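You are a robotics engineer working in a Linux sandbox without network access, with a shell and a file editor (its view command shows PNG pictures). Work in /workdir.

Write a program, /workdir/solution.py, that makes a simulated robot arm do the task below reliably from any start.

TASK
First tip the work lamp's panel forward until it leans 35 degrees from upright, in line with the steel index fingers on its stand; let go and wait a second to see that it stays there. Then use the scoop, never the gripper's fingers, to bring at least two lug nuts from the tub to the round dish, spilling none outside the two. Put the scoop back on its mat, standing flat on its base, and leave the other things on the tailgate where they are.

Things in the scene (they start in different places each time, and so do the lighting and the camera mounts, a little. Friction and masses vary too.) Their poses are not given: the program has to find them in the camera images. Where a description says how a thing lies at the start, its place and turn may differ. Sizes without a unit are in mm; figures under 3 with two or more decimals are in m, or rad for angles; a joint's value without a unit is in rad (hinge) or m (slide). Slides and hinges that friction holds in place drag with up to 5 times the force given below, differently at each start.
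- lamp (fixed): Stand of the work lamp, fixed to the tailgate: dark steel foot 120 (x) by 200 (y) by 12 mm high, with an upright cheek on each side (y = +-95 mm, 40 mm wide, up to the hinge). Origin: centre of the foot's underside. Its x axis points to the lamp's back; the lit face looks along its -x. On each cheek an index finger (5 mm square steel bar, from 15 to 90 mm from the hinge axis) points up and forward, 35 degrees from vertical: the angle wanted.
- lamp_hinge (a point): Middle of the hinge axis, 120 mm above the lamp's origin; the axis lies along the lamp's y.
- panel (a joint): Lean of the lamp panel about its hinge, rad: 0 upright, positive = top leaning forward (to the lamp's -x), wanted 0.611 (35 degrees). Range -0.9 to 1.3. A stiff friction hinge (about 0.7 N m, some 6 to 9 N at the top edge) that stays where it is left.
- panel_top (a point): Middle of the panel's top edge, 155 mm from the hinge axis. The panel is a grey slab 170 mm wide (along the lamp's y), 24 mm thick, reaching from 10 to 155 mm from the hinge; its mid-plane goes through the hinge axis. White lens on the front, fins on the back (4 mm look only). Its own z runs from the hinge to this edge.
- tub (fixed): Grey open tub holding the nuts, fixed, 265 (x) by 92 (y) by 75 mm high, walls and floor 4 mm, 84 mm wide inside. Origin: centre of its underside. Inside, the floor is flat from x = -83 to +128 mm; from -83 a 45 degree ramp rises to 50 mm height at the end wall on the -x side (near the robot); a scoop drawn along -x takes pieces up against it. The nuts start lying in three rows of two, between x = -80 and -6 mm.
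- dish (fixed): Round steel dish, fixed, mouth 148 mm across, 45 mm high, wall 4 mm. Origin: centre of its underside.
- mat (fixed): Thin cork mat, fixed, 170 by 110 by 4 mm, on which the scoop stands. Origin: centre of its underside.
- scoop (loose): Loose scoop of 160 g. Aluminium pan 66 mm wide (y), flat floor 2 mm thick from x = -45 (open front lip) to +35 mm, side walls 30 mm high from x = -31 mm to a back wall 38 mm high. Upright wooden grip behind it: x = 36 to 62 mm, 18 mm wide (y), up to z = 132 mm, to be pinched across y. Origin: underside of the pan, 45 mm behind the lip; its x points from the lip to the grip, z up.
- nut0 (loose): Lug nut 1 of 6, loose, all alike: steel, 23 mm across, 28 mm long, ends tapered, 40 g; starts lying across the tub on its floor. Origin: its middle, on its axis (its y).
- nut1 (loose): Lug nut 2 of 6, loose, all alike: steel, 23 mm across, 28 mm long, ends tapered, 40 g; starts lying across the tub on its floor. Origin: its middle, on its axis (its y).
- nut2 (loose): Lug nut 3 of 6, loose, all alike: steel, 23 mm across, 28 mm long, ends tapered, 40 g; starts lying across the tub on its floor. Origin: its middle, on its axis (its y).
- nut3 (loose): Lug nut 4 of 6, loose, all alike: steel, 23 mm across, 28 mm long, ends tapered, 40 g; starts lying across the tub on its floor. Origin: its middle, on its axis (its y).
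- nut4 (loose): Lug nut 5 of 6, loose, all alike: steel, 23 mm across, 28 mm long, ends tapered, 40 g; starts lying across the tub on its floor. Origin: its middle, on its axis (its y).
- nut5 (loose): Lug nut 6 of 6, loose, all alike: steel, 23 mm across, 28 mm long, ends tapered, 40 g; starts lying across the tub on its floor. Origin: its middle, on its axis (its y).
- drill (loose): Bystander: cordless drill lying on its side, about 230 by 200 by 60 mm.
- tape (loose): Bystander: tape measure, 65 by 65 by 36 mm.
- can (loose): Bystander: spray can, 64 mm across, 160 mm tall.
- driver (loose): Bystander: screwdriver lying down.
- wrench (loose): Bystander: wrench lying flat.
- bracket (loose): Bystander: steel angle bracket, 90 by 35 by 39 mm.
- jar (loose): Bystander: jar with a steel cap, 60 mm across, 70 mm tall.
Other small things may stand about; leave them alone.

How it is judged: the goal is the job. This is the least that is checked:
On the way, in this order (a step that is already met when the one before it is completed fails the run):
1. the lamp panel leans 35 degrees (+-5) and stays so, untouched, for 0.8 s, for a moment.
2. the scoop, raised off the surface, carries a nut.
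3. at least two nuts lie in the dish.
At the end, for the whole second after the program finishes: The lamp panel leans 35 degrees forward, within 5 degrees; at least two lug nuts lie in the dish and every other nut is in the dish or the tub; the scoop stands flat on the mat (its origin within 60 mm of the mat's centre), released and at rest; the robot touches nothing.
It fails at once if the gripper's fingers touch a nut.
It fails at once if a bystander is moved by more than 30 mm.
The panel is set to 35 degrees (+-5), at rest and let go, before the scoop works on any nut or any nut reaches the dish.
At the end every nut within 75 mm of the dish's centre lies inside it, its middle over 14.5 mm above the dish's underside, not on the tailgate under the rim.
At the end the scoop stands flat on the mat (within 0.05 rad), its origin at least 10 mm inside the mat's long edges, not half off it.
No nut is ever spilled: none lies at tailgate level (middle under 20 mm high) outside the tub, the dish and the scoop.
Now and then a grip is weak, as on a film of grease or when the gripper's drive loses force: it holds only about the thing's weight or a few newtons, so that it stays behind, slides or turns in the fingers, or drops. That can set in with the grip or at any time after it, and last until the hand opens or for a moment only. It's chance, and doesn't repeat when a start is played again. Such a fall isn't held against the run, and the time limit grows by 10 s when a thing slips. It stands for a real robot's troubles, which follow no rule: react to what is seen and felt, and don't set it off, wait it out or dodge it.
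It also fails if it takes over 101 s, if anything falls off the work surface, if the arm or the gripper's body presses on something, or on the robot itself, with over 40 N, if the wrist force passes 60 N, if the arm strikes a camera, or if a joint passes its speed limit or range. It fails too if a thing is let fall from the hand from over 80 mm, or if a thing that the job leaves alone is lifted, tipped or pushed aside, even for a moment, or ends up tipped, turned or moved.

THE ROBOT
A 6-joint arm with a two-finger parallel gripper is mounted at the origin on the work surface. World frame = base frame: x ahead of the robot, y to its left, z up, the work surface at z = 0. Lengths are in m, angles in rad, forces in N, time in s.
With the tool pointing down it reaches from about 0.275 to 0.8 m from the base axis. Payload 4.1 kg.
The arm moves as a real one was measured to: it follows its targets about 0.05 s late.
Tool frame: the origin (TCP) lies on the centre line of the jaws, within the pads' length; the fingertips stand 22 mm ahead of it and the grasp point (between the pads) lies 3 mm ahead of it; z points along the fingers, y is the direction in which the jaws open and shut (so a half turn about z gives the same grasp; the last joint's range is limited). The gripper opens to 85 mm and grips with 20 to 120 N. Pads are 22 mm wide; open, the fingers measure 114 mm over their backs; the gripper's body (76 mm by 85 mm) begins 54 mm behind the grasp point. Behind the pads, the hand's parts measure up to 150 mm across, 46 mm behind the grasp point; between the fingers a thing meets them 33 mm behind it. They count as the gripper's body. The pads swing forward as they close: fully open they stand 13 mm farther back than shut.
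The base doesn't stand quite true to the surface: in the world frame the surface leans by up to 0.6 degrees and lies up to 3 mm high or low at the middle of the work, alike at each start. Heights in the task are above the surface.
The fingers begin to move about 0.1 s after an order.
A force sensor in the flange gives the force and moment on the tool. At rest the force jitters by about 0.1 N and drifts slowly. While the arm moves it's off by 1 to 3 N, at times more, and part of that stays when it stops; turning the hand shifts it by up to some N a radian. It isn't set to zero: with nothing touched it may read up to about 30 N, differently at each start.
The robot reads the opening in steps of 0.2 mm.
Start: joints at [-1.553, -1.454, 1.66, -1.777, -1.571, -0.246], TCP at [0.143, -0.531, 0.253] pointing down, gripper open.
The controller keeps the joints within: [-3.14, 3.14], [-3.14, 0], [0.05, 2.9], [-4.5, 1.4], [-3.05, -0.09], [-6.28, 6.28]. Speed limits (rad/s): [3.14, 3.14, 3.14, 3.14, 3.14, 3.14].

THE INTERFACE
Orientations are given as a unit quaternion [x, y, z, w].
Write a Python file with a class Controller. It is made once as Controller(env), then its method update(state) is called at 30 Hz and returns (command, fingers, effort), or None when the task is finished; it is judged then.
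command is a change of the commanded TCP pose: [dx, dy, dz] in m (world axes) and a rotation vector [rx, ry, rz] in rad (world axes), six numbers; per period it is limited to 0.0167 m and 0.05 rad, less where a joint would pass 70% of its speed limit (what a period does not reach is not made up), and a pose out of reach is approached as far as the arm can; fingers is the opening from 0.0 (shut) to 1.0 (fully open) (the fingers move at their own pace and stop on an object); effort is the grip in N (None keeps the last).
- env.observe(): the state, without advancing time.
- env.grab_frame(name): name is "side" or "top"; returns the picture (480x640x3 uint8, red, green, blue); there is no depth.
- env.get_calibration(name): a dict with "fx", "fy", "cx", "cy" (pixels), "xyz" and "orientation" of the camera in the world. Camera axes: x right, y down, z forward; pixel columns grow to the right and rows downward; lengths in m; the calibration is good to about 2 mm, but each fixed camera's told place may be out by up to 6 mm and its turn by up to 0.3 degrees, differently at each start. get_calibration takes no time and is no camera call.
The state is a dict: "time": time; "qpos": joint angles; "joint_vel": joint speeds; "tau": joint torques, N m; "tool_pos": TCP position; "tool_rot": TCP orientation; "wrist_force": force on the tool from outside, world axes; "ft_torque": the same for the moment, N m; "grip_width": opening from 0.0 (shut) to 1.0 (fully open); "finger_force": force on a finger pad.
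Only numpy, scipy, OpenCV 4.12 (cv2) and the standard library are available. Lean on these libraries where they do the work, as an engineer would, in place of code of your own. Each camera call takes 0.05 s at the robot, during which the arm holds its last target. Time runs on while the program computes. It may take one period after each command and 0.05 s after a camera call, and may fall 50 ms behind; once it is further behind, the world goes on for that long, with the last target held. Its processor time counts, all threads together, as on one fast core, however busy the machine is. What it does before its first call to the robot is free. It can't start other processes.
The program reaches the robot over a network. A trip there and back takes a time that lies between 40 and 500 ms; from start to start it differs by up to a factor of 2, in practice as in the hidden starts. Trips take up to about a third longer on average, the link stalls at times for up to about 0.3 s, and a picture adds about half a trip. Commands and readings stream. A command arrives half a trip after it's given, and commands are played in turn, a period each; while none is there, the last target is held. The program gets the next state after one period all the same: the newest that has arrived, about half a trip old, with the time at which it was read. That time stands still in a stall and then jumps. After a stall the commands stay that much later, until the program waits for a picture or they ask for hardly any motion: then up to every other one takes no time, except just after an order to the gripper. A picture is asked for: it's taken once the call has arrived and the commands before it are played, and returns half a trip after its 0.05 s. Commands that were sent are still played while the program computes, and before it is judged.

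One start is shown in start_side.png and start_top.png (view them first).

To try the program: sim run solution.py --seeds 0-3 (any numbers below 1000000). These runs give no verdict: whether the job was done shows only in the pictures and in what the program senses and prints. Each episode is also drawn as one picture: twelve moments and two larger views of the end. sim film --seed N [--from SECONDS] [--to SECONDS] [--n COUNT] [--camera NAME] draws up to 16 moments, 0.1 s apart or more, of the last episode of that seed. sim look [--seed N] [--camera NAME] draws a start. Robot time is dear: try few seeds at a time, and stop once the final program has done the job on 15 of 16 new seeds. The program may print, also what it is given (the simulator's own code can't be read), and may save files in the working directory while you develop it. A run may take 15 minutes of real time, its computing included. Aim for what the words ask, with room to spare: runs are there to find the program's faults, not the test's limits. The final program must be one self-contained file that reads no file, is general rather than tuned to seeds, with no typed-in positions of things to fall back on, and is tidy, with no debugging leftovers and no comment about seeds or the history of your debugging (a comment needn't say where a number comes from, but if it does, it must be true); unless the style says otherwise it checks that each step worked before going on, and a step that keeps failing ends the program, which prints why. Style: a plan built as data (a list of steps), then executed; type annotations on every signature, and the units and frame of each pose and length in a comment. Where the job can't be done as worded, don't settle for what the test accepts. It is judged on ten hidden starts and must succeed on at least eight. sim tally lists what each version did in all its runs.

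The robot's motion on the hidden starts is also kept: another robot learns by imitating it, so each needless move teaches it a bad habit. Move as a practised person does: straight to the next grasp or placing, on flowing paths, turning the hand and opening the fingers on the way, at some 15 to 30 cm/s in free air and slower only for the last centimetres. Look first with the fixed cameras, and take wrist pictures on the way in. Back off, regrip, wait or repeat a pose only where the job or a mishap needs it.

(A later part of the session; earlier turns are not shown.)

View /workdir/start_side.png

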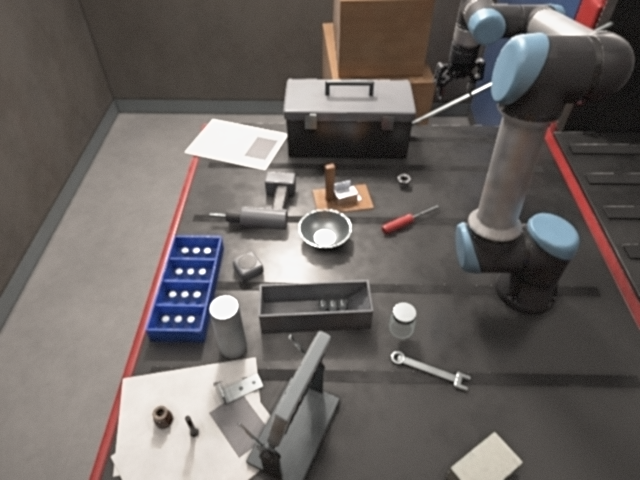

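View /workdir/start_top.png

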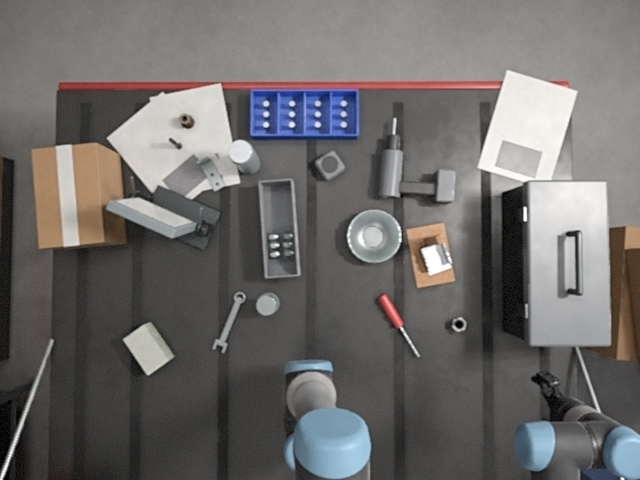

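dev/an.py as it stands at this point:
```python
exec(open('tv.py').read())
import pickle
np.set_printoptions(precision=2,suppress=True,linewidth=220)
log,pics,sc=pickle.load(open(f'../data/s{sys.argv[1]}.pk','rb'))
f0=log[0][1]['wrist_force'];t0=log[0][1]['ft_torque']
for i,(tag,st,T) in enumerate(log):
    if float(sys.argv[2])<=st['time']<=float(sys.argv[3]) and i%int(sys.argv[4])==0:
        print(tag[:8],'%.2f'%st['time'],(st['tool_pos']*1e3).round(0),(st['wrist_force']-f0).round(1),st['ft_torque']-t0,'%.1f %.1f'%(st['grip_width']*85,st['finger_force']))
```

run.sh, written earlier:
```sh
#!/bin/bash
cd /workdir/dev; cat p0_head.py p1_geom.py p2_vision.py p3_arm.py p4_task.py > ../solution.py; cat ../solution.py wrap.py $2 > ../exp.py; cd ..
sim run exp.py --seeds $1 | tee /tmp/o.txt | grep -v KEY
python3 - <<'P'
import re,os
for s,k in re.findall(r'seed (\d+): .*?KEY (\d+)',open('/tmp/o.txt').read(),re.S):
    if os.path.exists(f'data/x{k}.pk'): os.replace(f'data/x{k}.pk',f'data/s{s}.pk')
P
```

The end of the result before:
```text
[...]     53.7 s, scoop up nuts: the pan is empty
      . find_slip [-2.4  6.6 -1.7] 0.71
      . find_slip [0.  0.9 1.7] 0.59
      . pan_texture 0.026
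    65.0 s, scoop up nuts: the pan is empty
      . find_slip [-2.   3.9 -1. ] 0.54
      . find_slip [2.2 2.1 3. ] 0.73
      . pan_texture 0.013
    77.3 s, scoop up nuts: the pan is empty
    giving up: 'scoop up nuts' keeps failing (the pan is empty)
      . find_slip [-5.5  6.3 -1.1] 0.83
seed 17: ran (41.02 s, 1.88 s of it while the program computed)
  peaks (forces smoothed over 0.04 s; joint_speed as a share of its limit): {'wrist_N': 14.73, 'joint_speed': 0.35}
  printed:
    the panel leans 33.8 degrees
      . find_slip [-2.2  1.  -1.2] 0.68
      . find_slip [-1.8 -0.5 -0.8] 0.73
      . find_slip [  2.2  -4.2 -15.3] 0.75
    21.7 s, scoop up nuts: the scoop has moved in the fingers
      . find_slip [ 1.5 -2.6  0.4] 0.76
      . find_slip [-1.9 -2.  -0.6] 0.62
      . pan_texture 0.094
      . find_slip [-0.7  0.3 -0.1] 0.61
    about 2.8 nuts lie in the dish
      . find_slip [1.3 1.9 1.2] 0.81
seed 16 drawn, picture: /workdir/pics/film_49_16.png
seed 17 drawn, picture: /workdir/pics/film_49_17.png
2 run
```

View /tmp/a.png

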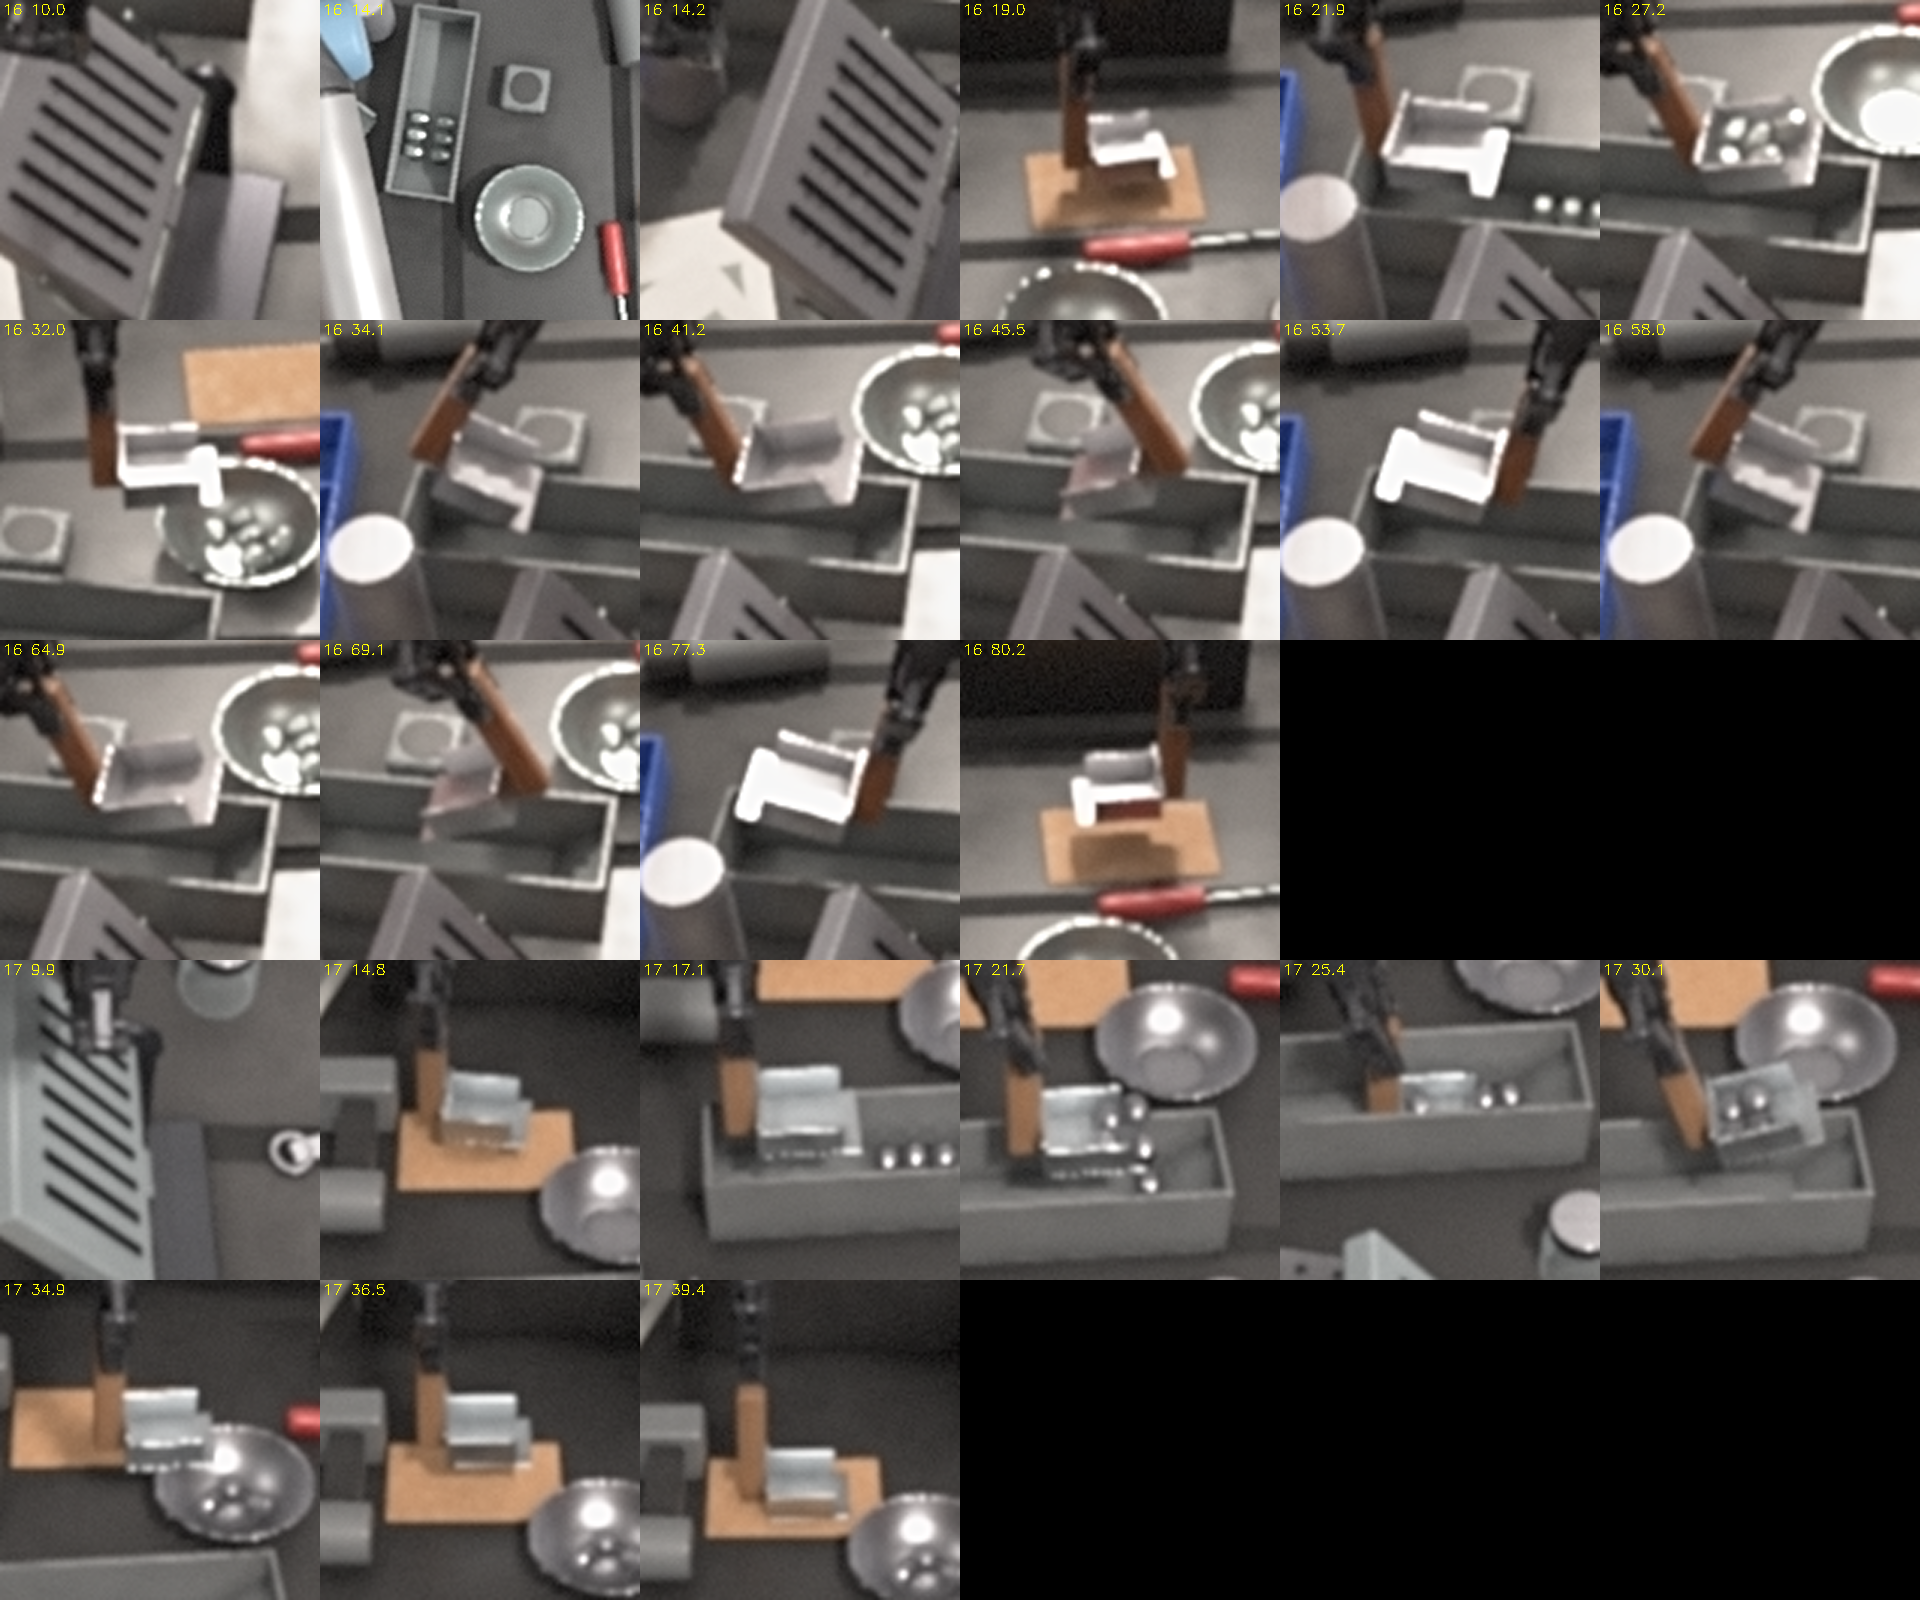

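```bash
cd /workdir/dev; python3 an.py 17 19.3 21.5 2; python3 an.py 16 47.5 53 6
```

View /workdir/pics/film_49_16.png

```text
scoop_nu 19.32 [556. -14. 118.] [-1.2 -2.2 -0.4] [ 0.18 -0.24  0.3 ] 17.3 54.2
scoop_nu 19.40 [550. -15. 118.] [-1.8 -2.3 -1. ] [ 0.2  -0.04  0.3 ] 17.3 54.2
scoop_nu 19.47 [546. -15. 118.] [-1.6 -3.  -1.1] [ 0.15 -0.22  0.31] 17.3 54.2
scoop_nu 19.53 [541. -16. 118.] [-1.6 -2.8 -1. ] [ 0.2  -0.07  0.29] 17.3 54.1
scoop_nu 19.59 [537. -16. 118.] [ 0.5 -2.4  0.7] [ 0.26 -0.61  0.29] 17.3 54.4
scoop_nu 19.67 [532. -16. 118.] [-1.1 -2.  -0.6] [ 0.18 -0.19  0.3 ] 17.3 54.3
scoop_nu 19.73 [530. -17. 118.] [-2.  -2.3 -1.6] [ 0.19 -0.08  0.3 ] 17.3 54.1
scoop_nu 19.79 [529. -17. 118.] [-2.5 -2.7 -2.1] [ 0.18 -0.02  0.29] 17.3 53.9
scoop_nu 19.87 [530. -17. 118.] [-2.3 -2.9 -3.3] [ 0.2  -0.05  0.28] 17.3 53.9
scoop_nu 19.93 [532. -16. 118.] [-2.8 -2.7 -2.4] [ 0.19 -0.1   0.28] 17.3 54.1
scoop_nu 20.00 [534. -16. 119.] [-3.8 -2.6 -2.6] [ 0.21 -0.21  0.26] 17.3 54.0
scoop_nu 20.07 [537. -16. 119.] [-2.8 -3.  -2. ] [ 0.18 -0.24  0.25] 17.3 53.6
scoop_nu 20.12 [539. -16. 119.] [-2.8 -2.7 -1. ] [ 0.14 -0.12  0.24] 17.3 53.7
scoop_nu 20.20 [541. -16. 119.] [-2.9 -2.4  0.6] [ 0.16 -0.13  0.24] 17.3 53.7
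scoop_nu 20.27 [543. -15. 119.] [-2.8 -2.3  1.4] [ 0.16 -0.13  0.23] 17.3 53.6
scoop_nu 20.32 [545. -15. 119.] [-3.3 -2.5  1. ] [ 0.18 -0.04  0.26] 17.3 53.7
scoop_nu 20.40 [547. -15. 119.] [-3.4 -3.2  1.8] [ 0.18 -0.11  0.24] 17.3 53.8
scoop_nu 20.45 [548. -15. 119.] [-2.8 -2.5  0.9] [ 0.18 -0.24  0.25] 17.3 53.8
scoop_nu 20.53 [549. -15. 119.] [-1.7 -3.1 -1.9] [ 0.2  -0.66  0.26] 17.3 53.2
scoop_nu 20.59 [549. -15. 121.] [-1.5 -2.8 -2.9] [ 0.26 -0.93  0.26] 17.1 79.1
scoop_nu 20.66 [547. -15. 124.] [-1.9 -2.5 -3.2] [ 0.25 -0.9   0.27] 17.1 79.1
scoop_nu 20.73 [544. -15. 130.] [-2.2 -2.6 -3.2] [ 0.27 -0.91  0.26] 17.1 79.1
scoop_nu 20.80 [540. -16. 136.] [-2.4 -2.6 -1.7] [ 0.25 -0.88  0.27] 17.1 79.1
scoop_nu 20.87 [536. -16. 142.] [-2.4 -3.1 -2.9] [ 0.27 -0.83  0.25] 17.1 79.1
scoop_nu 20.93 [533. -16. 147.] [-1.5 -3.1 -2.1] [ 0.26 -0.79  0.26] 17.1 79.1
scoop_nu 20.99 [530. -16. 153.] [-2.7 -3.3 -2.8] [ 0.27 -0.81  0.26] 17.1 79.1
scoop_nu 21.07 [527. -16. 160.] [-1.9 -2.9 -2.9] [ 0.25 -0.79  0.26] 17.1 79.1
scoop_nu 21.13 [526. -17. 168.] [-2.3 -3.9 -2.6] [ 0.27 -0.78  0.27] 17.1 79.1
scoop_nu 21.19 [526. -16. 176.] [-2.6 -3.2 -3.3] [ 0.28 -0.84  0.25] 17.1 79.1
scoop_nu 21.27 [527. -16. 186.] [-2.6 -2.6 -2.8] [ 0.27 -0.84  0.26] 17.1 79.1
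scoop_nu 21.33 [527. -16. 195.] [-2.3 -3.  -1.2] [ 0.27 -0.8   0.26] 17.1 79.1
scoop_nu 21.40 [527. -16. 202.] [-2.6 -3.  -1.1] [ 0.27 -0.78  0.26] 17.1 79.1
let_go 21.47 [528. -16. 207.] [-2.3 -2.4 -1.6] [ 0.28 -0.8   0.26] 17.1 79.1
scoop_nu 47.54 [576.  23. 154.] [-5.   5.8  0.5] [ 0.24 -0.74  0.08] 17.1 83.6
scoop_nu 47.74 [576.  23. 150.] [-4.5  6.   0.3] [ 0.23 -0.76  0.08] 17.1 83.6
scoop_nu 47.93 [576.  23. 146.] [-4.8  6.4  0.7] [ 0.23 -0.71  0.09] 17.1 83.6
scoop_nu 48.13 [580.  22. 144.] [-4.8  6.3  0.3] [ 0.24 -0.69  0.09] 17.1 83.6
scoop_nu 48.33 [587.  21. 142.] [-4.8  6.  -0.8] [ 0.23 -0.63  0.09] 17.1 83.6
scoop_nu 48.53 [594.  20. 140.] [-5.3  6.1  0. ] [ 0.24 -0.57  0.1 ] 17.1 83.6
scoop_nu 48.74 [601.  19. 138.] [-5.1  5.6 -0.1] [ 0.26 -0.49  0.12] 17.1 83.6
scoop_nu 48.92 [606.  18. 136.] [-5.1  6.3 -0.9] [ 0.26 -0.44  0.11] 17.1 83.6
scoop_nu 49.13 [609.  17. 132.] [-5.1  6.2 -0.7] [ 0.28 -0.32  0.13] 17.1 83.6
scoop_nu 49.33 [612.  17. 128.] [-4.2  6.3 -1. ] [ 0.28 -0.23  0.12] 17.1 83.6
scoop_nu 49.53 [616.  16. 124.] [-5.1  6.5 -1.4] [ 0.3  -0.1   0.15] 17.1 83.6
scoop_nu 49.74 [620.  15. 119.] [-4.9  6.5 -1.9] [0.3  0.01 0.16] 17.1 83.6
scoop_nu 49.92 [624.  15. 117.] [-5.   6.  -2.2] [0.28 0.2  0.16] 17.1 83.6
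scoop_nu 50.13 [629.  14. 118.] [-4.9  5.9 -2.3] [0.27 0.08 0.15] 17.1 83.6
scoop_nu 50.33 [632.  13. 117.] [-13.4   6.7   3.4] [0.4  2.72 0.32] 17.1 84.3
scoop_nu 50.53 [629.  14. 117.] [-12.3   6.8  -3.4] [0.47 2.75 0.29] 17.1 83.6
scoop_nu 50.73 [630.  13. 119.] [-3.4  5.8 -2. ] [ 0.27 -0.    0.16] 17.1 83.5
scoop_nu 50.94 [629.  13. 118.] [-4.4  6.1 -2.3] [0.28 0.07 0.16] 17.1 83.5
scoop_nu 51.14 [629.  13. 119.] [-4.4  6.1 -2.3] [0.3  0.08 0.15] 17.1 83.5
scoop_nu 51.34 [630.  13. 119.] [-5.2  6.2 -2.1] [0.34 0.34 0.19] 17.1 83.5
scoop_nu 51.53 [625.  14. 120.] [-3.7  6.  -2.1] [0.3  0.18 0.15] 17.1 83.5
scoop_nu 51.74 [619.  15. 120.] [-3.5  6.1 -2.4] [0.29 0.29 0.17] 17.1 83.5
scoop_nu 51.94 [614.  16. 120.] [-3.7  5.9 -2.7] [0.31 0.4  0.17] 17.1 83.5
scoop_nu 52.13 [609.  17. 120.] [-3.9  6.1 -3.2] [0.31 0.53 0.17] 17.1 83.5
scoop_nu 52.33 [605.  18. 120.] [-3.   6.  -3.7] [0.35 0.58 0.19] 17.1 83.5
scoop_nu 52.53 [601.  18. 123.] [-3.7  5.6 -3.5] [0.32 0.71 0.18] 17.1 83.5
scoop_nu 52.73 [595.  19. 136.] [-3.4  6.1 -3.7] [0.32 0.7  0.19] 17.1 83.5
scoop_nu 52.93 [589.  20. 152.] [-3.4  5.9 -4.6] [0.31 0.72 0.17] 17.1 83.5
```

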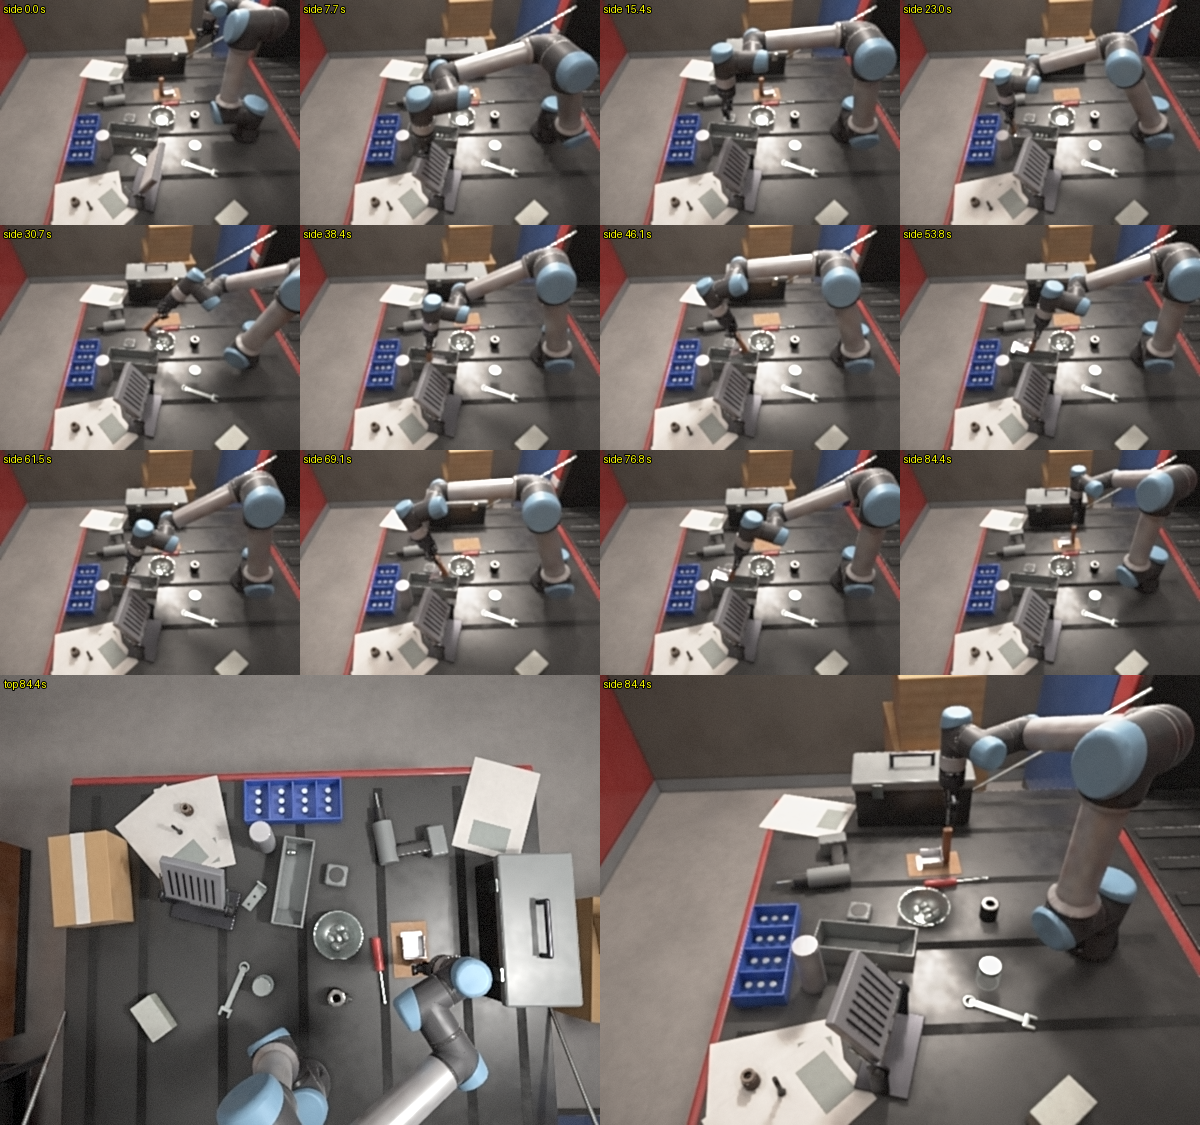

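```bash
cd /workdir; cat dev/run.sh; wc -l dev/p*.py; cat dev/p0_head.py dev/p1_geom.py dev/p2_vision.py
```

```bash
cd /workdir; cat dev/p3_arm.py
```

```bash
cd /workdir; head -c 29000 dev/p4_task.py
```

```bash
cd /workdir; tail -c +29001 dev/p4_task.py; cat dev/wrap.py; sim tally | tail -30
```

```text
#!/bin/bash
cd /workdir/dev; cat p0_head.py p1_geom.py p2_vision.py p3_arm.py p4_task.py > ../solution.py; cat ../solution.py wrap.py $2 > ../exp.py; cd ..
sim run exp.py --seeds $1 | tee /tmp/o.txt | grep -v KEY
python3 - <<'P'
import re,os
for s,k in re.findall(r'seed (\d+): .*?KEY (\d+)',open('/tmp/o.txt').read(),re.S):
    if os.path.exists(f'data/x{k}.pk'): os.replace(f'data/x{k}.pk',f'data/s{s}.pk')
P
   17 dev/p0_head.py
   59 dev/p1_geom.py
  666 dev/p2_vision.py
  100 dev/p3_arm.py
  629 dev/p4_task.py
   15 dev/pv.py
 1486 total
from __future__ import annotations

from collections import Counter, deque
from collections.abc import Callable, Generator, Sequence
from copy import copy
from dataclasses import dataclass, field, replace
from itertools import product
from typing import Any

import cv2
import numpy as np
from scipy.ndimage import gaussian_filter1d
from scipy.spatial.transform import Rotation, Slerp

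cv2.setNumThreads(1)

Array = np.ndarray

# ----------------------------------------------------------------------------- poses
# A pose is a 4x4 matrix that maps a body's frame into the world frame (m) unless noted.

UP = np.array([0.0, 0.0, 1.0])


def pose(xyz: Sequence[float] = (0, 0, 0), yaw: float = 0.0, pitch: float = 0.0) -> Array:
    """Pose at xyz (m), turned by yaw about z and then by pitch about its own y (rad)."""
    cy, sy, cp, sp = np.cos(yaw), np.sin(yaw), np.cos(pitch), np.sin(pitch)
    return np.array([[cy * cp, -sy, cy * sp, xyz[0]], [sy * cp, cy, sy * sp, xyz[1]],
                     [-sp, 0.0, cp, xyz[2]], [0.0, 0.0, 0.0, 1.0]])


def rigid(xyz: Sequence[float], rotation: Array) -> Array:
    """Pose from a position (m) and a rotation matrix."""
    result = np.eye(4)
    result[:3, :3], result[:3, 3] = rotation, xyz
    return result


def nudge(twist: Array) -> Array:
    """Pose from a shift (m) and a rotation vector (rad), six numbers."""
    return rigid(twist[:3], cv2.Rodrigues(np.asarray(twist[3:], float))[0])


def inverse(frame: Array) -> Array:
    return rigid(-frame[:3, :3].T @ frame[:3, 3], frame[:3, :3].T)


def apply(frame: Array, points: Array | Sequence[float]) -> Array:
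    """Points (m) given in `frame`, expressed in that frame's parent."""
    return np.asarray(points) @ frame[:3, :3].T + frame[:3, 3]


def yaw_of(frame: Array) -> float:
    """Heading (rad) of a frame, read from its y axis so that pitch does not matter."""
    return float(np.arctan2(-frame[0, 1], frame[1, 1]))


def wrap(angle: float, period: float = 2 * np.pi) -> float:
    return (angle + period / 2) % period - period / 2


def tilt_of(frame: Array) -> float:
    """Angle (rad) between a frame's z axis and the vertical."""
    return float(np.arccos(np.clip(frame[2, 2], -1.0, 1.0)))


# How the base stands to the tailgate, measured by touch: the surface's height (m) at the base axis
# and its slopes along world x and y.
SURFACE = np.array([-0.0035, 0.0021, -0.0075])


def on_surface(x: float, y: float, yaw: float, height: float = 0.0) -> Array:
    """Pose of a thing standing `height` (m) above the tailgate at world x, y (m)."""
    z = SURFACE[0] + SURFACE[1] * x + SURFACE[2] * y + height
    lean = np.array([[1.0, 0.0, -SURFACE[1]], [0.0, 1.0, -SURFACE[2]], [SURFACE[1], SURFACE[2], 1.0]])
    return rigid((x, y, z), lean) @ pose(yaw=yaw)

# ----------------------------------------------------------------------------- pictures

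# What a sample of a model looks like: a brightness step, a thin bright line, a step to or from
# the colour of wood, either kind of step on the outline only, or (in the coarse search only) a pale or a dark surface.
STEP, RIDGE, WARM, OUTLINE, PALE, DARK = range(6)


def paleness(log_light: Array) -> Array:
    """0 for the tailgate's tone to 1 for pale grey, from the log of brightness over the usual."""
    return np.clip((log_light - 0.1) / 0.35, 0.0, 1.0)


class View:
    """One picture with its camera. `camera` is the camera's pose in the world."""

    def __init__(self, picture: Array, calibration: dict[str, Any], correction: Array) -> None:
        self.focal = np.array([calibration["fx"], calibration["fy"]])  # px
        self.centre = np.array([calibration["cx"], calibration["cy"]])  # px
        self.told = rigid(calibration["xyz"], Rotation.from_quat(calibration["orientation"]).as_matrix())
        self.correct(correction)
        rgb = cv2.GaussianBlur(picture.astype(np.float32), (0, 0), 0.6)
        grey = np.median(rgb[::8, ::8] / (rgb[::8, ::8].mean(-1, keepdims=True) + 1.0), axis=(0, 1))
        red, green, blue = (channel / level for channel, level in zip(cv2.split(rgb), grey))
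        self.light = (red + green + blue) / 3.0 + 10.0
        self.usual = float(np.median(self.light[::8, ::8]))
        # High on cork and wood, near zero on grey, red and blue things.
        self.warmth = np.maximum(np.minimum(red - blue, 3.0 * (green - blue)), 0.0)
        self.wood = np.clip((self.warmth / self.light - 0.1) / 0.2, 0.0, 1.0)

    def correct(self, correction: Array) -> None:
        """Sets the camera's error: shift (m) and turn (rad) in its told frame."""
        self.correction, self.camera = correction.copy(), self.told @ nudge(correction)

    def project(self, points: Array, camera: Array | None = None) -> Array:
        """Pixels of world points (m)."""
        camera = self.camera if camera is None else camera
        local = (points - camera[:3, 3]) @ camera[:3, :3]
        return local[..., :2] / local[..., 2:] * self.focal + self.centre

    def sample(self, image: Array, pixels: Array) -> Array:
        """Image values at a 2-D array of sub-pixel places."""
        return cv2.remap(image, pixels.astype(np.float32), None, cv2.INTER_LINEAR,
                         borderMode=cv2.BORDER_REPLICATE)


# ----------------------------------------------------------------------------- edge models

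@dataclass
class Part:
    """A rigid piece of a thing, in its own frame (m): sampled edges and the boxes that hide them."""
    rows: list[Array] = field(default_factory=list)  # point, tangent, two face normals, look
    boxes: list[Array] = field(default_factory=list)  # low and high corner

    def line(self, start: Sequence[float], end: Sequence[float], look: int,
             faces: Sequence[Sequence[float]] = ((0, 0, 0), (0, 0, 0)), spacing: float = 0.009) -> Part:
        start, span = np.array(start, float), np.subtract(end, start)
        length = np.linalg.norm(span)
        count = max(2, round(length / spacing))
        self.rows += [np.r_[start + span * (i + 0.5) / count, span / length, *faces, look]
                      for i in range(count)]
        return self

    def loop(self, corners: Sequence[Sequence[float]], look: int, face: Sequence[float] = (0, 0, 0),
             spacing: float = 0.009) -> Part:
        for start, end in zip(corners, [*corners[1:], corners[0]]):
            self.line(start, end, look, (face, face), spacing)
        return self

    def ring(self, radius: float, z: float, count: int) -> Part:
        for angle in np.arange(count) * 2 * np.pi / count:
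            c, s = np.cos(angle), np.sin(angle)
            self.rows.append(np.r_[radius * c, radius * s, z, -s, c, np.zeros(7), STEP])
        return self

    def box(self, low: Sequence[float], high: Sequence[float], look: int | None = STEP,
            spacing: float = 0.009) -> Part:
        """A solid box; with a look, its edges are sampled."""
        corners = np.array([low, high], float)
        self.boxes.append(corners)
        for along in range(0 if look is None else 3):
            a, b = (along + 1) % 3, (along + 2) % 3
            for i, j in ((0, 0), (0, 1), (1, 0), (1, 1)):
                faces = np.eye(3)[a] * (2 * i - 1), np.eye(3)[b] * (2 * j - 1)
                ends = corners.copy()
                ends[:, a], ends[:, b] = corners[i, a], corners[j, b]
                self.line(*ends, look, faces, spacing)
        return self

    def __post_init__(self) -> None:
        self._table: Array | None = None

    @property
    def table(self) -> Array:
        if self._table is None:
            self._table = np.array(self.rows).reshape(-1, 13)
        return self._table


def rectangle(half_x: float, half_y: float, z: float) -> list[tuple[float, float, float]]:
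    return [(-half_x, -half_y, z), (half_x, -half_y, z), (half_x, half_y, z), (-half_x, half_y, z)]


# Sizes of the things, m, each in its own frame.
HINGE_HEIGHT, PANEL_REACH, PANEL_HALF_THICK, PANEL_HALF_WIDTH = 0.120, 0.155, 0.012, 0.085
LEAN_WANTED = np.radians(35.0)
TUB_HALF_LENGTH, TUB_HALF_WIDTH, TUB_HEIGHT, TUB_WALL, RAMP_FOOT = 0.1325, 0.046, 0.075, 0.004, -0.083
DISH_RADIUS, DISH_HEIGHT = 0.074, 0.045
MAT_HALF_LENGTH, MAT_HALF_WIDTH, MAT_THICK = 0.085, 0.055, 0.004
CAN_RADIUS, CAN_HEIGHT = 0.032, 0.160
LIP_X, PAN_BACK, PAN_HALF_WIDTH = -0.045, 0.035, 0.033
GRIP_LOW, GRIP_HIGH = (0.036, -0.009, 0.0), (0.062, 0.009, 0.132)


def stand_part() -> Part:
    part = Part().loop(rectangle(0.060, 0.100, 0.012), STEP, spacing=0.012)
    for y in (-0.095, 0.095):
        part.box((-0.019, y - 0.003, 0.012), (0.019, y + 0.003, HINGE_HEIGHT), None)
        for x in (-0.020, 0.020):
            part.line((x, y, 0.015), (x, y, 0.100), STEP, spacing=0.012)
    return part


def index_part() -> Part:
    part, direction = Part(), np.array([-np.sin(LEAN_WANTED), 0.0, np.cos(LEAN_WANTED)])
    for y in (-0.095, 0.095):
        hinge = np.array([0.0, y, HINGE_HEIGHT])
        part.line(hinge + 0.035 * direction, hinge + 0.090 * direction, RIDGE)
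    return part


def panel_part() -> Part:
    part = Part().box((-PANEL_HALF_THICK, -PANEL_HALF_WIDTH, 0.010),
                      (PANEL_HALF_THICK, PANEL_HALF_WIDTH, PANEL_REACH))
    lens = [(-0.013, y, z) for y, z in ((-0.075, 0.020), (0.075, 0.020), (0.075, 0.145), (-0.075, 0.145))]
    return part.loop(lens, STEP, face=(-1, 0, 0), spacing=0.014)


def scoop_part() -> Part:
    part = Part().box(GRIP_LOW, GRIP_HIGH, WARM, spacing=0.006)
    half = PAN_HALF_WIDTH + 0.001  # pale metal looks a little larger than it is
    part.box((LIP_X, -half, 0.0), (PAN_BACK, half, 0.002), None)
    part.loop([(LIP_X, -half, 0.001), (PAN_BACK, -half, 0.001), (PAN_BACK, half, 0.001), (LIP_X, half, 0.001)],
              OUTLINE, spacing=0.004)
    part.box((PAN_BACK - 0.002, -half, 0.0), (PAN_BACK, half, 0.038), None)
    part.line((PAN_BACK, -half, 0.038), (PAN_BACK, half, 0.038), OUTLINE, spacing=0.004)
    for y in (-half, half):
        part.box((-0.031, y - 0.001, 0.0), (PAN_BACK, y + 0.001, 0.030), None)
        part.line((-0.031, y, 0.031), (PAN_BACK, y, 0.031), OUTLINE, spacing=0.004)
        part.line((-0.031, y, 0.004), (-0.031, y, 0.030), OUTLINE, spacing=0.004)
    return part


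def tub_part() -> Part:
    x, y = TUB_HALF_LENGTH - TUB_WALL, TUB_HALF_WIDTH - TUB_WALL
    part = Part().loop(rectangle(x + TUB_WALL / 2, y + TUB_WALL / 2, TUB_HEIGHT), RIDGE, spacing=0.007)
    for low_x, low_y in ((-TUB_HALF_LENGTH, -TUB_HALF_WIDTH), (x, -TUB_HALF_WIDTH)):
        part.box((low_x, low_y, 0.0), (low_x + TUB_WALL, TUB_HALF_WIDTH, TUB_HEIGHT), None)
    for low_y in (-TUB_HALF_WIDTH, y):
        part.box((-x, low_y, 0.0), (x, low_y + TUB_WALL, TUB_HEIGHT), None)
    return part


STAND, INDEX_FINGERS, PANEL, TUB, SCOOP = stand_part(), index_part(), panel_part(), tub_part(), scoop_part()
DISH = Part().ring(DISH_RADIUS + 0.001, DISH_HEIGHT - 0.001, 56)
CAN = Part().ring(CAN_RADIUS, CAN_HEIGHT, 24)
MAT = Part().loop(rectangle(MAT_HALF_LENGTH + 0.0005, MAT_HALF_WIDTH + 0.0005, MAT_THICK - 0.001), WARM, spacing=0.007)

Placed = list[tuple[Part, Array]]  # parts with their poses in the world
Model = Callable[[Array], Placed]  # places a thing's parts for given parameters


def panel_pose(lamp: Array, lean: float) -> Array:
    """World pose of the panel (origin on the hinge axis) for the lamp's pose and a lean (rad)."""
    return lamp @ pose((0.0, 0.0, HINGE_HEIGHT), pitch=-lean)


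# The parameters of these models are world x, y (m), yaw (rad) and, for the lamp, the lean (rad).
def lamp_model(p: Array) -> Placed:
    lamp = on_surface(*p[:3])
    return [(STAND, lamp), (PANEL, panel_pose(lamp, p[3]))]


def tub_model(p: Array) -> Placed:
    return [(TUB, on_surface(*p))]


def dish_model(p: Array) -> Placed:
    return [(DISH, on_surface(*p, 0.0))]


def can_model(p: Array) -> Placed:
    return [(CAN, on_surface(*p, 0.0))]


def mat_model(p: Array) -> Placed:
    return [(MAT, on_surface(*p))]


def world_points(placed: Placed) -> Array:
    return np.vstack([apply(frame, part.table[:, :3]) for part, frame in placed])


def hidden(points: Array, eye: Array, solids: Placed) -> Array:
    """Which world points (m) a box of the solids hides from the eye (world, m)."""
    result = np.zeros(len(points), bool)
    for part, frame in solids:
        if not part.boxes:
            continue
        back = inverse(frame)
        local = apply(back, points)
        rays = apply(back, eye) - local
        rays /= np.linalg.norm(rays, axis=1, keepdims=True)
        hits = (np.array(part.boxes)[:, :, None] - local) / (rays + 1e-9)  # box, corner, point, axis
        enter, leave = hits.min(1).max(-1), hits.max(1).min(-1)
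        result |= (leave > np.maximum(enter, 0.0) + 0.0015).any(0) & (leave > 0.005).any(0)
    return result


@dataclass
class Match:
    """The visible edge samples of a thing in one view and where the picture puts them (px)."""
    index: Array
    normal: Array
    target: Array
    strength: Array  # 0 to 1
    miss: Array


def match(view: View, placed: Placed, reach: float, others: Placed) -> Match:
    """Looks along each visible sample's normal, up to `reach` px, for the edge it stands for."""
    table = np.vstack([part.table for part, _ in placed])
    points = world_points(placed)
    tangent, face_a, face_b = (np.vstack([part.table[:, k:k + 3] @ frame[:3, :3].T for part, frame in placed])
                               for k in (3, 6, 9))
    eye = view.camera[:3, 3]
    facing = ((face_a * (eye - points)).sum(1) >= 0) | ((face_b * (eye - points)).sum(1) >= 0)
    pixels = view.project(points)
    inside = ((pixels > 3) & (pixels < np.array(view.light.shape[::-1]) - 4)).all(1)
    index = np.flatnonzero(facing & inside)
    index = index[~hidden(points[index], eye, placed + others)]
    if (table[:, 12] == OUTLINE).any():
        sight = points[index] - eye
        aside = np.cross(sight, tangent[index])
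        aside *= 0.004 / np.linalg.norm(aside, axis=1, keepdims=True)
        inner = hidden(eye + 1.2 * (sight + aside), eye, placed) & hidden(eye + 1.2 * (sight - aside), eye, placed)
        index = index[~inner | (table[index, 12] != OUTLINE)]
    if len(index) == 0:
        return Match(index, np.zeros((0, 2)), np.zeros((0, 2)), np.zeros(0), np.zeros(0))
    pixels, look = pixels[index], table[index, 12:]
    along = view.project(points[index] + 0.001 * tangent[index]) - pixels
    along /= np.linalg.norm(along, axis=1, keepdims=True)
    normal = along[:, ::-1] * (1, -1)
< truncated lines 345-488 >
...: support(views, model(p), others, slack=1.5))


def facing_evidence(views: Sequence[View], lamp: Array) -> float:
    """How well the fins show on the panel's back and the index fingers at its front."""
    (_, stand), (_, panel) = lamp_model(lamp)
    back = apply(panel, [[(0.014, y, z) for y in np.linspace(-0.06, 0.06, 60)] for z in (0.06, 0.08, 0.10)])
    evidence = 0.0
    for view in views:
        sight = view.camera[:3, 3] - back[1, 30]
        if sight @ panel[:3, 0] > 0.08 * np.linalg.norm(sight):
            profile = view.sample(view.light, view.project(back)).mean(0)
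            evidence += 10 * np.std(profile - gaussian_filter1d(profile, 4)) / profile.mean()
    return evidence + support(views, [(INDEX_FINGERS, stand)], [(PANEL, panel)], slack=1.5)


def find_lamp(search: Search) -> Array:
    foot = Part().loop(rectangle(0.060, 0.100, 0.012), STEP, spacing=0.028)
    slab = Part()
    for x in (-PANEL_HALF_THICK, PANEL_HALF_THICK):
        slab.line((x, -PANEL_HALF_WIDTH, PANEL_REACH), (x, PANEL_HALF_WIDTH, PANEL_REACH), STEP, spacing=0.019)
    for y in (-PANEL_HALF_WIDTH, PANEL_HALF_WIDTH):
        slab.line((-0.008, y, PANEL_REACH), (0.008, y, PANEL_REACH), STEP)
    slab.line((0.0, -PANEL_HALF_WIDTH, PANEL_REACH), (0.0, PANEL_HALF_WIDTH, PANEL_REACH), PALE, spacing=0.019)
    foot.loop(rectangle(0.048, 0.088, 0.012), DARK, spacing=0.05)
    maps = []
    for yaw in np.radians(np.arange(90, 270, 6)):
        base = search.votes(foot, pose(yaw=yaw))
        maps += [(base + search.votes(slab, panel_pose(pose(yaw=yaw), lean)), (yaw, lean))
                 for lean in np.arange(-0.7, 0.71, 0.07)]
    return best_fit(search.views, lamp_model, search.peaks(maps, 16, apart=0.03))


def face_lamp(views: Sequence[View], lamp: Array) -> Array:
    """Settles which side of the lamp is its front, and its lean."""
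    turned = lamp * (1, 1, 1, -1) + (0, 0, -np.pi, 0)
    lamp = max(lamp, turned, key=lambda p: facing_evidence(views, p))
    return best_fit(views, lamp_model, [lamp + (0, 0, 0, lean) for lean in (-0.05, 0.0, 0.05)])


def find_tub(search: Search) -> Array:
    rim = Part().loop(rectangle(TUB_HALF_LENGTH, TUB_HALF_WIDTH, TUB_HEIGHT), STEP, spacing=0.018)
    maps = [(search.votes(rim, pose(yaw=yaw)), (yaw,)) for yaw in np.radians(np.arange(-90, 90, 3))]
    return best_fit(search.views, tub_model, search.peaks(maps, 5))


def find_dish(search: Search) -> Array:
    return best_fit(search.views, dish_model, search.peaks([(search.votes(DISH, pose()), ())], 3))


def find_mat(search: Search) -> Array:
    outline = Part().loop(rectangle(MAT_HALF_LENGTH, MAT_HALF_WIDTH, MAT_THICK), WARM, spacing=0.02)
    maps = [(search.votes(outline, pose(yaw=yaw)), (yaw,)) for yaw in np.radians(np.arange(-90, 90, 5))]
    return best_fit(search.views, mat_model, search.peaks(maps, 3))


def find_can(search: Search) -> Array:
    return best_fit(search.views, can_model, search.peaks([(search.votes(CAN, pose()), ())], 6))


# ----------------------------------------------------------------------------- the scoop

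SCOOP_CORNERS = np.array([[x, y, z] for x in (LIP_X, 0.0, PAN_BACK) for y in (-PAN_HALF_WIDTH, PAN_HALF_WIDTH)
                          for z in (0.0, 0.03)] + [[GRIP_HIGH[0], 0.0, z] for z in (0.0, 0.065, 0.13)])  # scoop frame, m
GRIP_MIDDLE = np.add(GRIP_LOW, GRIP_HIGH) / 2  # scoop frame, m
PAN_SPOTS = np.array([[x, y, 0.016] for x in (-0.025, 0.0, 0.022) for y in (-0.022, 0.0, 0.022)])  # scoop frame, m


def grip_evidence(views: Sequence[View], middles: Array, axes: Array) -> Array:
    """For grips at world places (m) along unit axes: wood colour on them, less that just beside them."""
    along = np.array([-0.055, -0.035, -0.012, 0.012, 0.035, 0.055])[:, None]
    on = middles[:, None] + along * axes[:, None]
    ends = middles[:, None] + np.array([[-0.088], [0.088]]) * axes[:, None]
    scores = []
    for view in views:
        across = np.cross(middles - view.camera[:3, 3], axes)
        across *= 0.026 / (np.linalg.norm(across, axis=1, keepdims=True) + 1e-9)
        beside = np.concatenate([on + across[:, None], on - across[:, None], ends, ends], axis=1)
        scores.append(view.sample(view.wood, view.project(on)).mean(1)
                      - 0.6 * view.sample(view.wood, view.project(beside)).mean(1))
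    return np.mean(scores, axis=0) + np.min(scores, axis=0)


def scoop_evidence(views: Sequence[View], scoop: Array, others: Placed, slack: float = 1.5) -> float:
    """Edge support for a scoop pose, less the wood colour found where its pan should be."""
    stained = np.mean([view.sample(view.wood, view.project(apply(scoop, PAN_SPOTS)[None])) for view in views])
    return support(views, [(SCOOP, scoop)], others, slack) - 0.25 * stained


def grid_around(centre: Array, reach: float, cell: float) -> Array:
    """World x, y (m) of a square grid."""
    steps = np.arange(-reach, reach + cell / 2, cell)
    return centre[:2] + np.stack(np.meshgrid(steps, steps), -1).reshape(-1, 2)


def distinct_best(scores: Array, keys: Array, apart: float, count: int) -> list[int]:
    """Indices of the best scores whose keys lie at least `apart` from each other."""
    scores, chosen = scores.copy(), []
    for _ in range(count):
        chosen.append(int(scores.argmax()))
        scores[np.linalg.norm(keys - keys[chosen[-1]], axis=1) < apart] = -np.inf
    return chosen


def find_standing_scoop(views: Sequence[View], near: Array, height: float, others: Placed) -> Array:
    """World pose of the scoop standing `height` (m) above the tailgate, near world x, y (m)."""
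    def model(p: Array) -> Placed:
        return [(SCOOP, on_surface(*p, height) @ pose((-GRIP_MIDDLE[0], 0.0, 0.0)))]

    places = grid_around(near, 0.11, 0.004)
    middles = np.c_[places, np.full(len(places), on_surface(*near[:2], 0.0, height + GRIP_MIDDLE[2])[2, 3])]
    scores = grip_evidence(views, middles, np.tile(UP, (len(places), 1)))
    starts = [np.r_[places[i], yaw] for i in distinct_best(scores, places, 0.01, 4) for yaw in np.arange(-3.0, 3.2, 0.3)]
    starts.sort(key=lambda p: -scoop_evidence(views, model(p)[0][1], [], slack=2.5))
    fits = [model(fit(views, model, p, (6, 5, 4, 3, 3), others))[0][1] for p in starts[:6]]
    return max(fits, key=lambda scoop: scoop_evidence(views, scoop, others))


FINGERS = Part().box((-0.013, -0.030, -0.080), (0.013, -0.010, 0.022), None).box(
    (-0.013, 0.010, -0.080), (0.013, 0.030, 0.022), None)  # tool frame, m


PINCH = np.array([GRIP_MIDDLE[0], 0.0, 0.115])  # where the fingers hold the grip, scoop frame, m


def shifted(scoop: Array, slip: Array) -> Array:
    """A scoop pose after a slip in its own plane: along its x and z (m), and about the pinch (rad)."""
    return scoop @ pose(PINCH + (slip[0], 0.0, slip[1]), pitch=slip[2]) @ pose(-PINCH)


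def find_slip(view: View, scoop: Array, others: Placed) -> tuple[Array, float]:
    """How the scoop has slipped from its expected world pose, and the evidence for that."""
    def model(slip: Array) -> Placed:
        return [(SCOOP, shifted(scoop, slip))]

    def evidence(slip: Array, slack: float = 1.5) -> float:
        return scoop_evidence([view], shifted(scoop, slip), others, slack)

    slips = np.stack(np.meshgrid(np.arange(-0.021, 0.022, 0.003), np.arange(-0.04, 0.011, 0.01),
                                 np.arange(-0.9, 0.91, 0.05)), -1).reshape(-1, 3)
    axes = np.c_[np.sin(slips[:, 2]), np.zeros(len(slips)), np.cos(slips[:, 2])]
    middles = PINCH + slips[:, [0, 0, 1]] * (1, 0, 1) + axes * (GRIP_MIDDLE - PINCH)[2]
    scores = grip_evidence([view], apply(scoop, middles), axes @ scoop[:3, :3].T)
    lines = [np.zeros(3), *slips[distinct_best(scores, slips * (1, 0, 0.1), 0.007, 2)]]
    starts = [np.array([x - np.sin(pitch) * (drop + z), -drop, pitch])
              for x, z, pitch in lines for drop in np.arange(-0.007, 0.043, 0.007)]
    starts = [np.zeros(3)] + sorted(starts, key=lambda slip: -evidence(slip, 2.5))[:3]
    fits = [fit([view], model, start, (5, 4, 3, 3), others) for start in starts]
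    scores = [evidence(slip) for slip in fits]
    best = int(np.argmax(np.add(scores, (0.03, 0.0, 0.0, 0.0))))
    return fits[best], scores[best]


def find_grips(views: Sequence[View], near: Array, mat: Array) -> list[tuple[Array, Array]]:
    """Likely middles (world, m) and axes of the scoop's grip, lying any way near world x, y (m)."""
    masked = [copy(view) for view in views]
    for view in masked:  # the mat has the grip's colour, so it counts for less
        outline = view.project(apply(on_surface(*mat), rectangle(MAT_HALF_LENGTH + 0.006, MAT_HALF_WIDTH + 0.006, 0.002)))
        view.wood = view.wood * cv2.fillConvexPoly(np.ones_like(view.wood), np.int32(outline.round()), 0.4)
    places = grid_around(near, 0.24, 0.006)
    cells = np.stack([np.c_[places, np.full(len(places), z)] for z in np.arange(0.005, 0.15, 0.006)])
    cells = cells[np.prod([view.sample(view.wood, view.project(cells)) for view in masked], axis=0) > 0.25]
    if len(cells) == 0:
        return []
    random, grips = np.random.default_rng(0), []
    for level in (False, True):  # toppled on open ground, the scoop rests with its grip level
        middles, axes = random.choice(cells, 20000), random.normal(size=(20000, 3))
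        for spread in (0.008, 0.004, None):
            if level:
                middles[:, 2], axes[:, 2] = on_surface(*near, 0.0, 0.016)[2, 3], 1e-6 * axes[:, 0]
            axes *= np.sign(axes[:, 2:]) / np.linalg.norm(axes, axis=1, keepdims=True)
            best = distinct_best(grip_evidence(masked, middles, axes), np.c_[middles, 0.06 * axes], 0.016, 12 if spread else 5)
            middles, axes = middles[best], axes[best]
            if spread:
                middles = random.normal(np.repeat(middles, 400, axis=0), spread)
                axes = random.normal(np.repeat(axes, 400, axis=0), spread / 0.06)
        grips += zip(middles, axes)
    return grips


def novelty(views: Sequence[View], earlier: Sequence[View], scoop: Array) -> float:
    """Share (0 to 1) of the pan's place in the pictures that has changed since the earlier ones."""
    spots = apply(scoop, PAN_SPOTS)[None]
    now, before = (np.log([view.sample(view.light, view.project(spots)) for view in group]) for group in (views, earlier))
    return float(np.minimum(np.abs(now - before) / 0.2, 1.0).mean())


def find_fallen_scoop(views: Sequence[View], earlier: Sequence[View], near: Array, mat: Array, others: Placed) -> Array | None:
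    """World pose of the scoop, lying any way up near world x, y (m)."""
    def score(scoop: Array, slack: float = 1.5) -> float:
        gap = apply(scoop, SCOOP_CORNERS)[:, 2].min()
        return (support(views, [(SCOOP, scoop)], others, slack) + 0.3 * novelty(views, earlier, scoop)
                - 10 * max(0.0, -0.008 - gap))

    def refine(start: Array) -> Array:
        def model(twist: Array) -> Placed:
            return [(SCOOP, start @ pose(GRIP_MIDDLE) @ nudge(twist) @ pose(-GRIP_MIDDLE))]

        return model(fit(views, model, np.zeros(6), (8, 6, 5, 4, 3), others, np.repeat([1e4, 1e2], 3)))[0][1]

    starts = []
    for (middle, axis), end, roll in product(find_grips(views, near, mat), (1, -1), np.arange(0.0, 6.2, 0.35)):
        grip = pose(middle, np.arctan2(end * axis[1], end * axis[0]), np.arccos(end * axis[2]))
        starts.append(grip @ pose(yaw=roll) @ pose(-GRIP_MIDDLE))
    starts = [start for start in starts if apply(start, SCOOP_CORNERS)[:, 2].min() > -0.035]
    if not starts:
        return None
    fits = sorted(map(refine, sorted(starts, key=lambda start: -score(start, 3.0))[:20]), key=score)
    starts = [best @ pose(GRIP_MIDDLE + (0.0, 0.0, slide), roll) @ pose(-GRIP_MIDDLE)
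              for best, slide, roll in product(fits[-2:], (-0.025, -0.012, 0.0, 0.012, 0.025), np.arange(-1.5, 1.6, 0.3))]
    fits += map(refine, sorted(starts, key=lambda start: -score(start, 3.0))[:10])
    return max(fits, key=score)


# ----------------------------------------------------------------------------- the nuts

NUT_PATCH = 0.0005  # area that one nut changes in the dish's picture, m^2


def rectified(view: View, frame: Array, xs: Array, ys: Array, others: Placed) -> tuple[Array, Array]:
    """Log brightness over a grid (m) in the x-y plane of a world pose, and which cells are in sight."""
    points = apply(frame, np.stack(np.meshgrid(xs, ys, [0.0]), -1)[:, :, 0])
    seen = ~hidden(points.reshape(-1, 3), view.camera[:3, 3], others).reshape(points.shape[:2])
    seen = cv2.erode(seen.astype(np.uint8), np.ones((5, 5), np.uint8)) > 0
    return np.log(view.sample(view.light, view.project(points))), seen


def pan_texture(view: View, scoop: Array, others: Placed) -> float | None:
    """Contrast along the pan, which is smooth unless nuts lie in it; None if it is out of sight."""
    light, seen = rectified(view, scoop @ pose((0.0, 0.0, 0.02)), np.arange(-0.024, 0.025, 0.002),
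                            np.arange(-0.024, 0.025, 0.002), others + [(SCOOP, scoop)])
    detail = gaussian_filter1d(light, 1.0, axis=1) - gaussian_filter1d(light, 4.0, axis=1)
    return float(np.sqrt(np.mean(detail[seen] ** 2))) if seen.mean() > 0.4 else None


def nuts_in_dish(empty: View, view: View, dish: Array, others: Placed) -> float | None:
    """Rough count of the nuts, from the area that differs from the empty dish; None if out of sight."""
    steps = np.arange(-0.06, 0.061, 0.002)
    frame = on_surface(*dish, 0.0, 0.016)
    (before, _), (now, seen) = (rectified(v, frame, steps, steps, others) for v in (empty, view))
    radius = np.hypot(*np.meshgrid(steps, steps))
    if seen[radius < 0.035].mean() < 0.85:
        return None
    detail, change = (np.abs(cv2.GaussianBlur(image, (0, 0), 1.0) - cv2.GaussianBlur(image, (0, 0), 3.5))
                      for image in (now, now - before))
    busy = cv2.GaussianBlur(np.minimum(detail, change), (0, 0), 2.0)[seen & (radius < 0.048)]
    return float((busy > max(0.025, 0.35 * busy.max())).sum() * 0.002 ** 2 / NUT_PATCH)


@dataclass
class Scene:
    """Model parameters of the things that stay put, and the errors of the top and side cameras."""
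    lamp: Array
    tub: Array
    dish: Array
    mat: Array
    can: Array
    corrections: Array


def find_scene(views: Sequence[View]) -> tuple[Scene, Array]:
    """The scene and the standing scoop's world x, y (m) and yaw (rad); corrects the views' cameras."""
    search = Search(views)
    things = [(tub_model, find_tub(search)), (dish_model, find_dish(search)), (mat_model, find_mat(search))]
    (tub, dish, mat), _ = fit_scene(views, things)
    search = Search(views)
    lamp = face_lamp(views, find_lamp(search))
    things = [(lamp_model, lamp), (tub_model, tub), (dish_model, dish), (mat_model, mat)]
    (lamp, tub, dish, mat), corrections = fit_scene(views, things)
    return Scene(lamp, tub, dish, mat, find_can(search), corrections), find_standing_scoop(views, mat, MAT_THICK, [])
```

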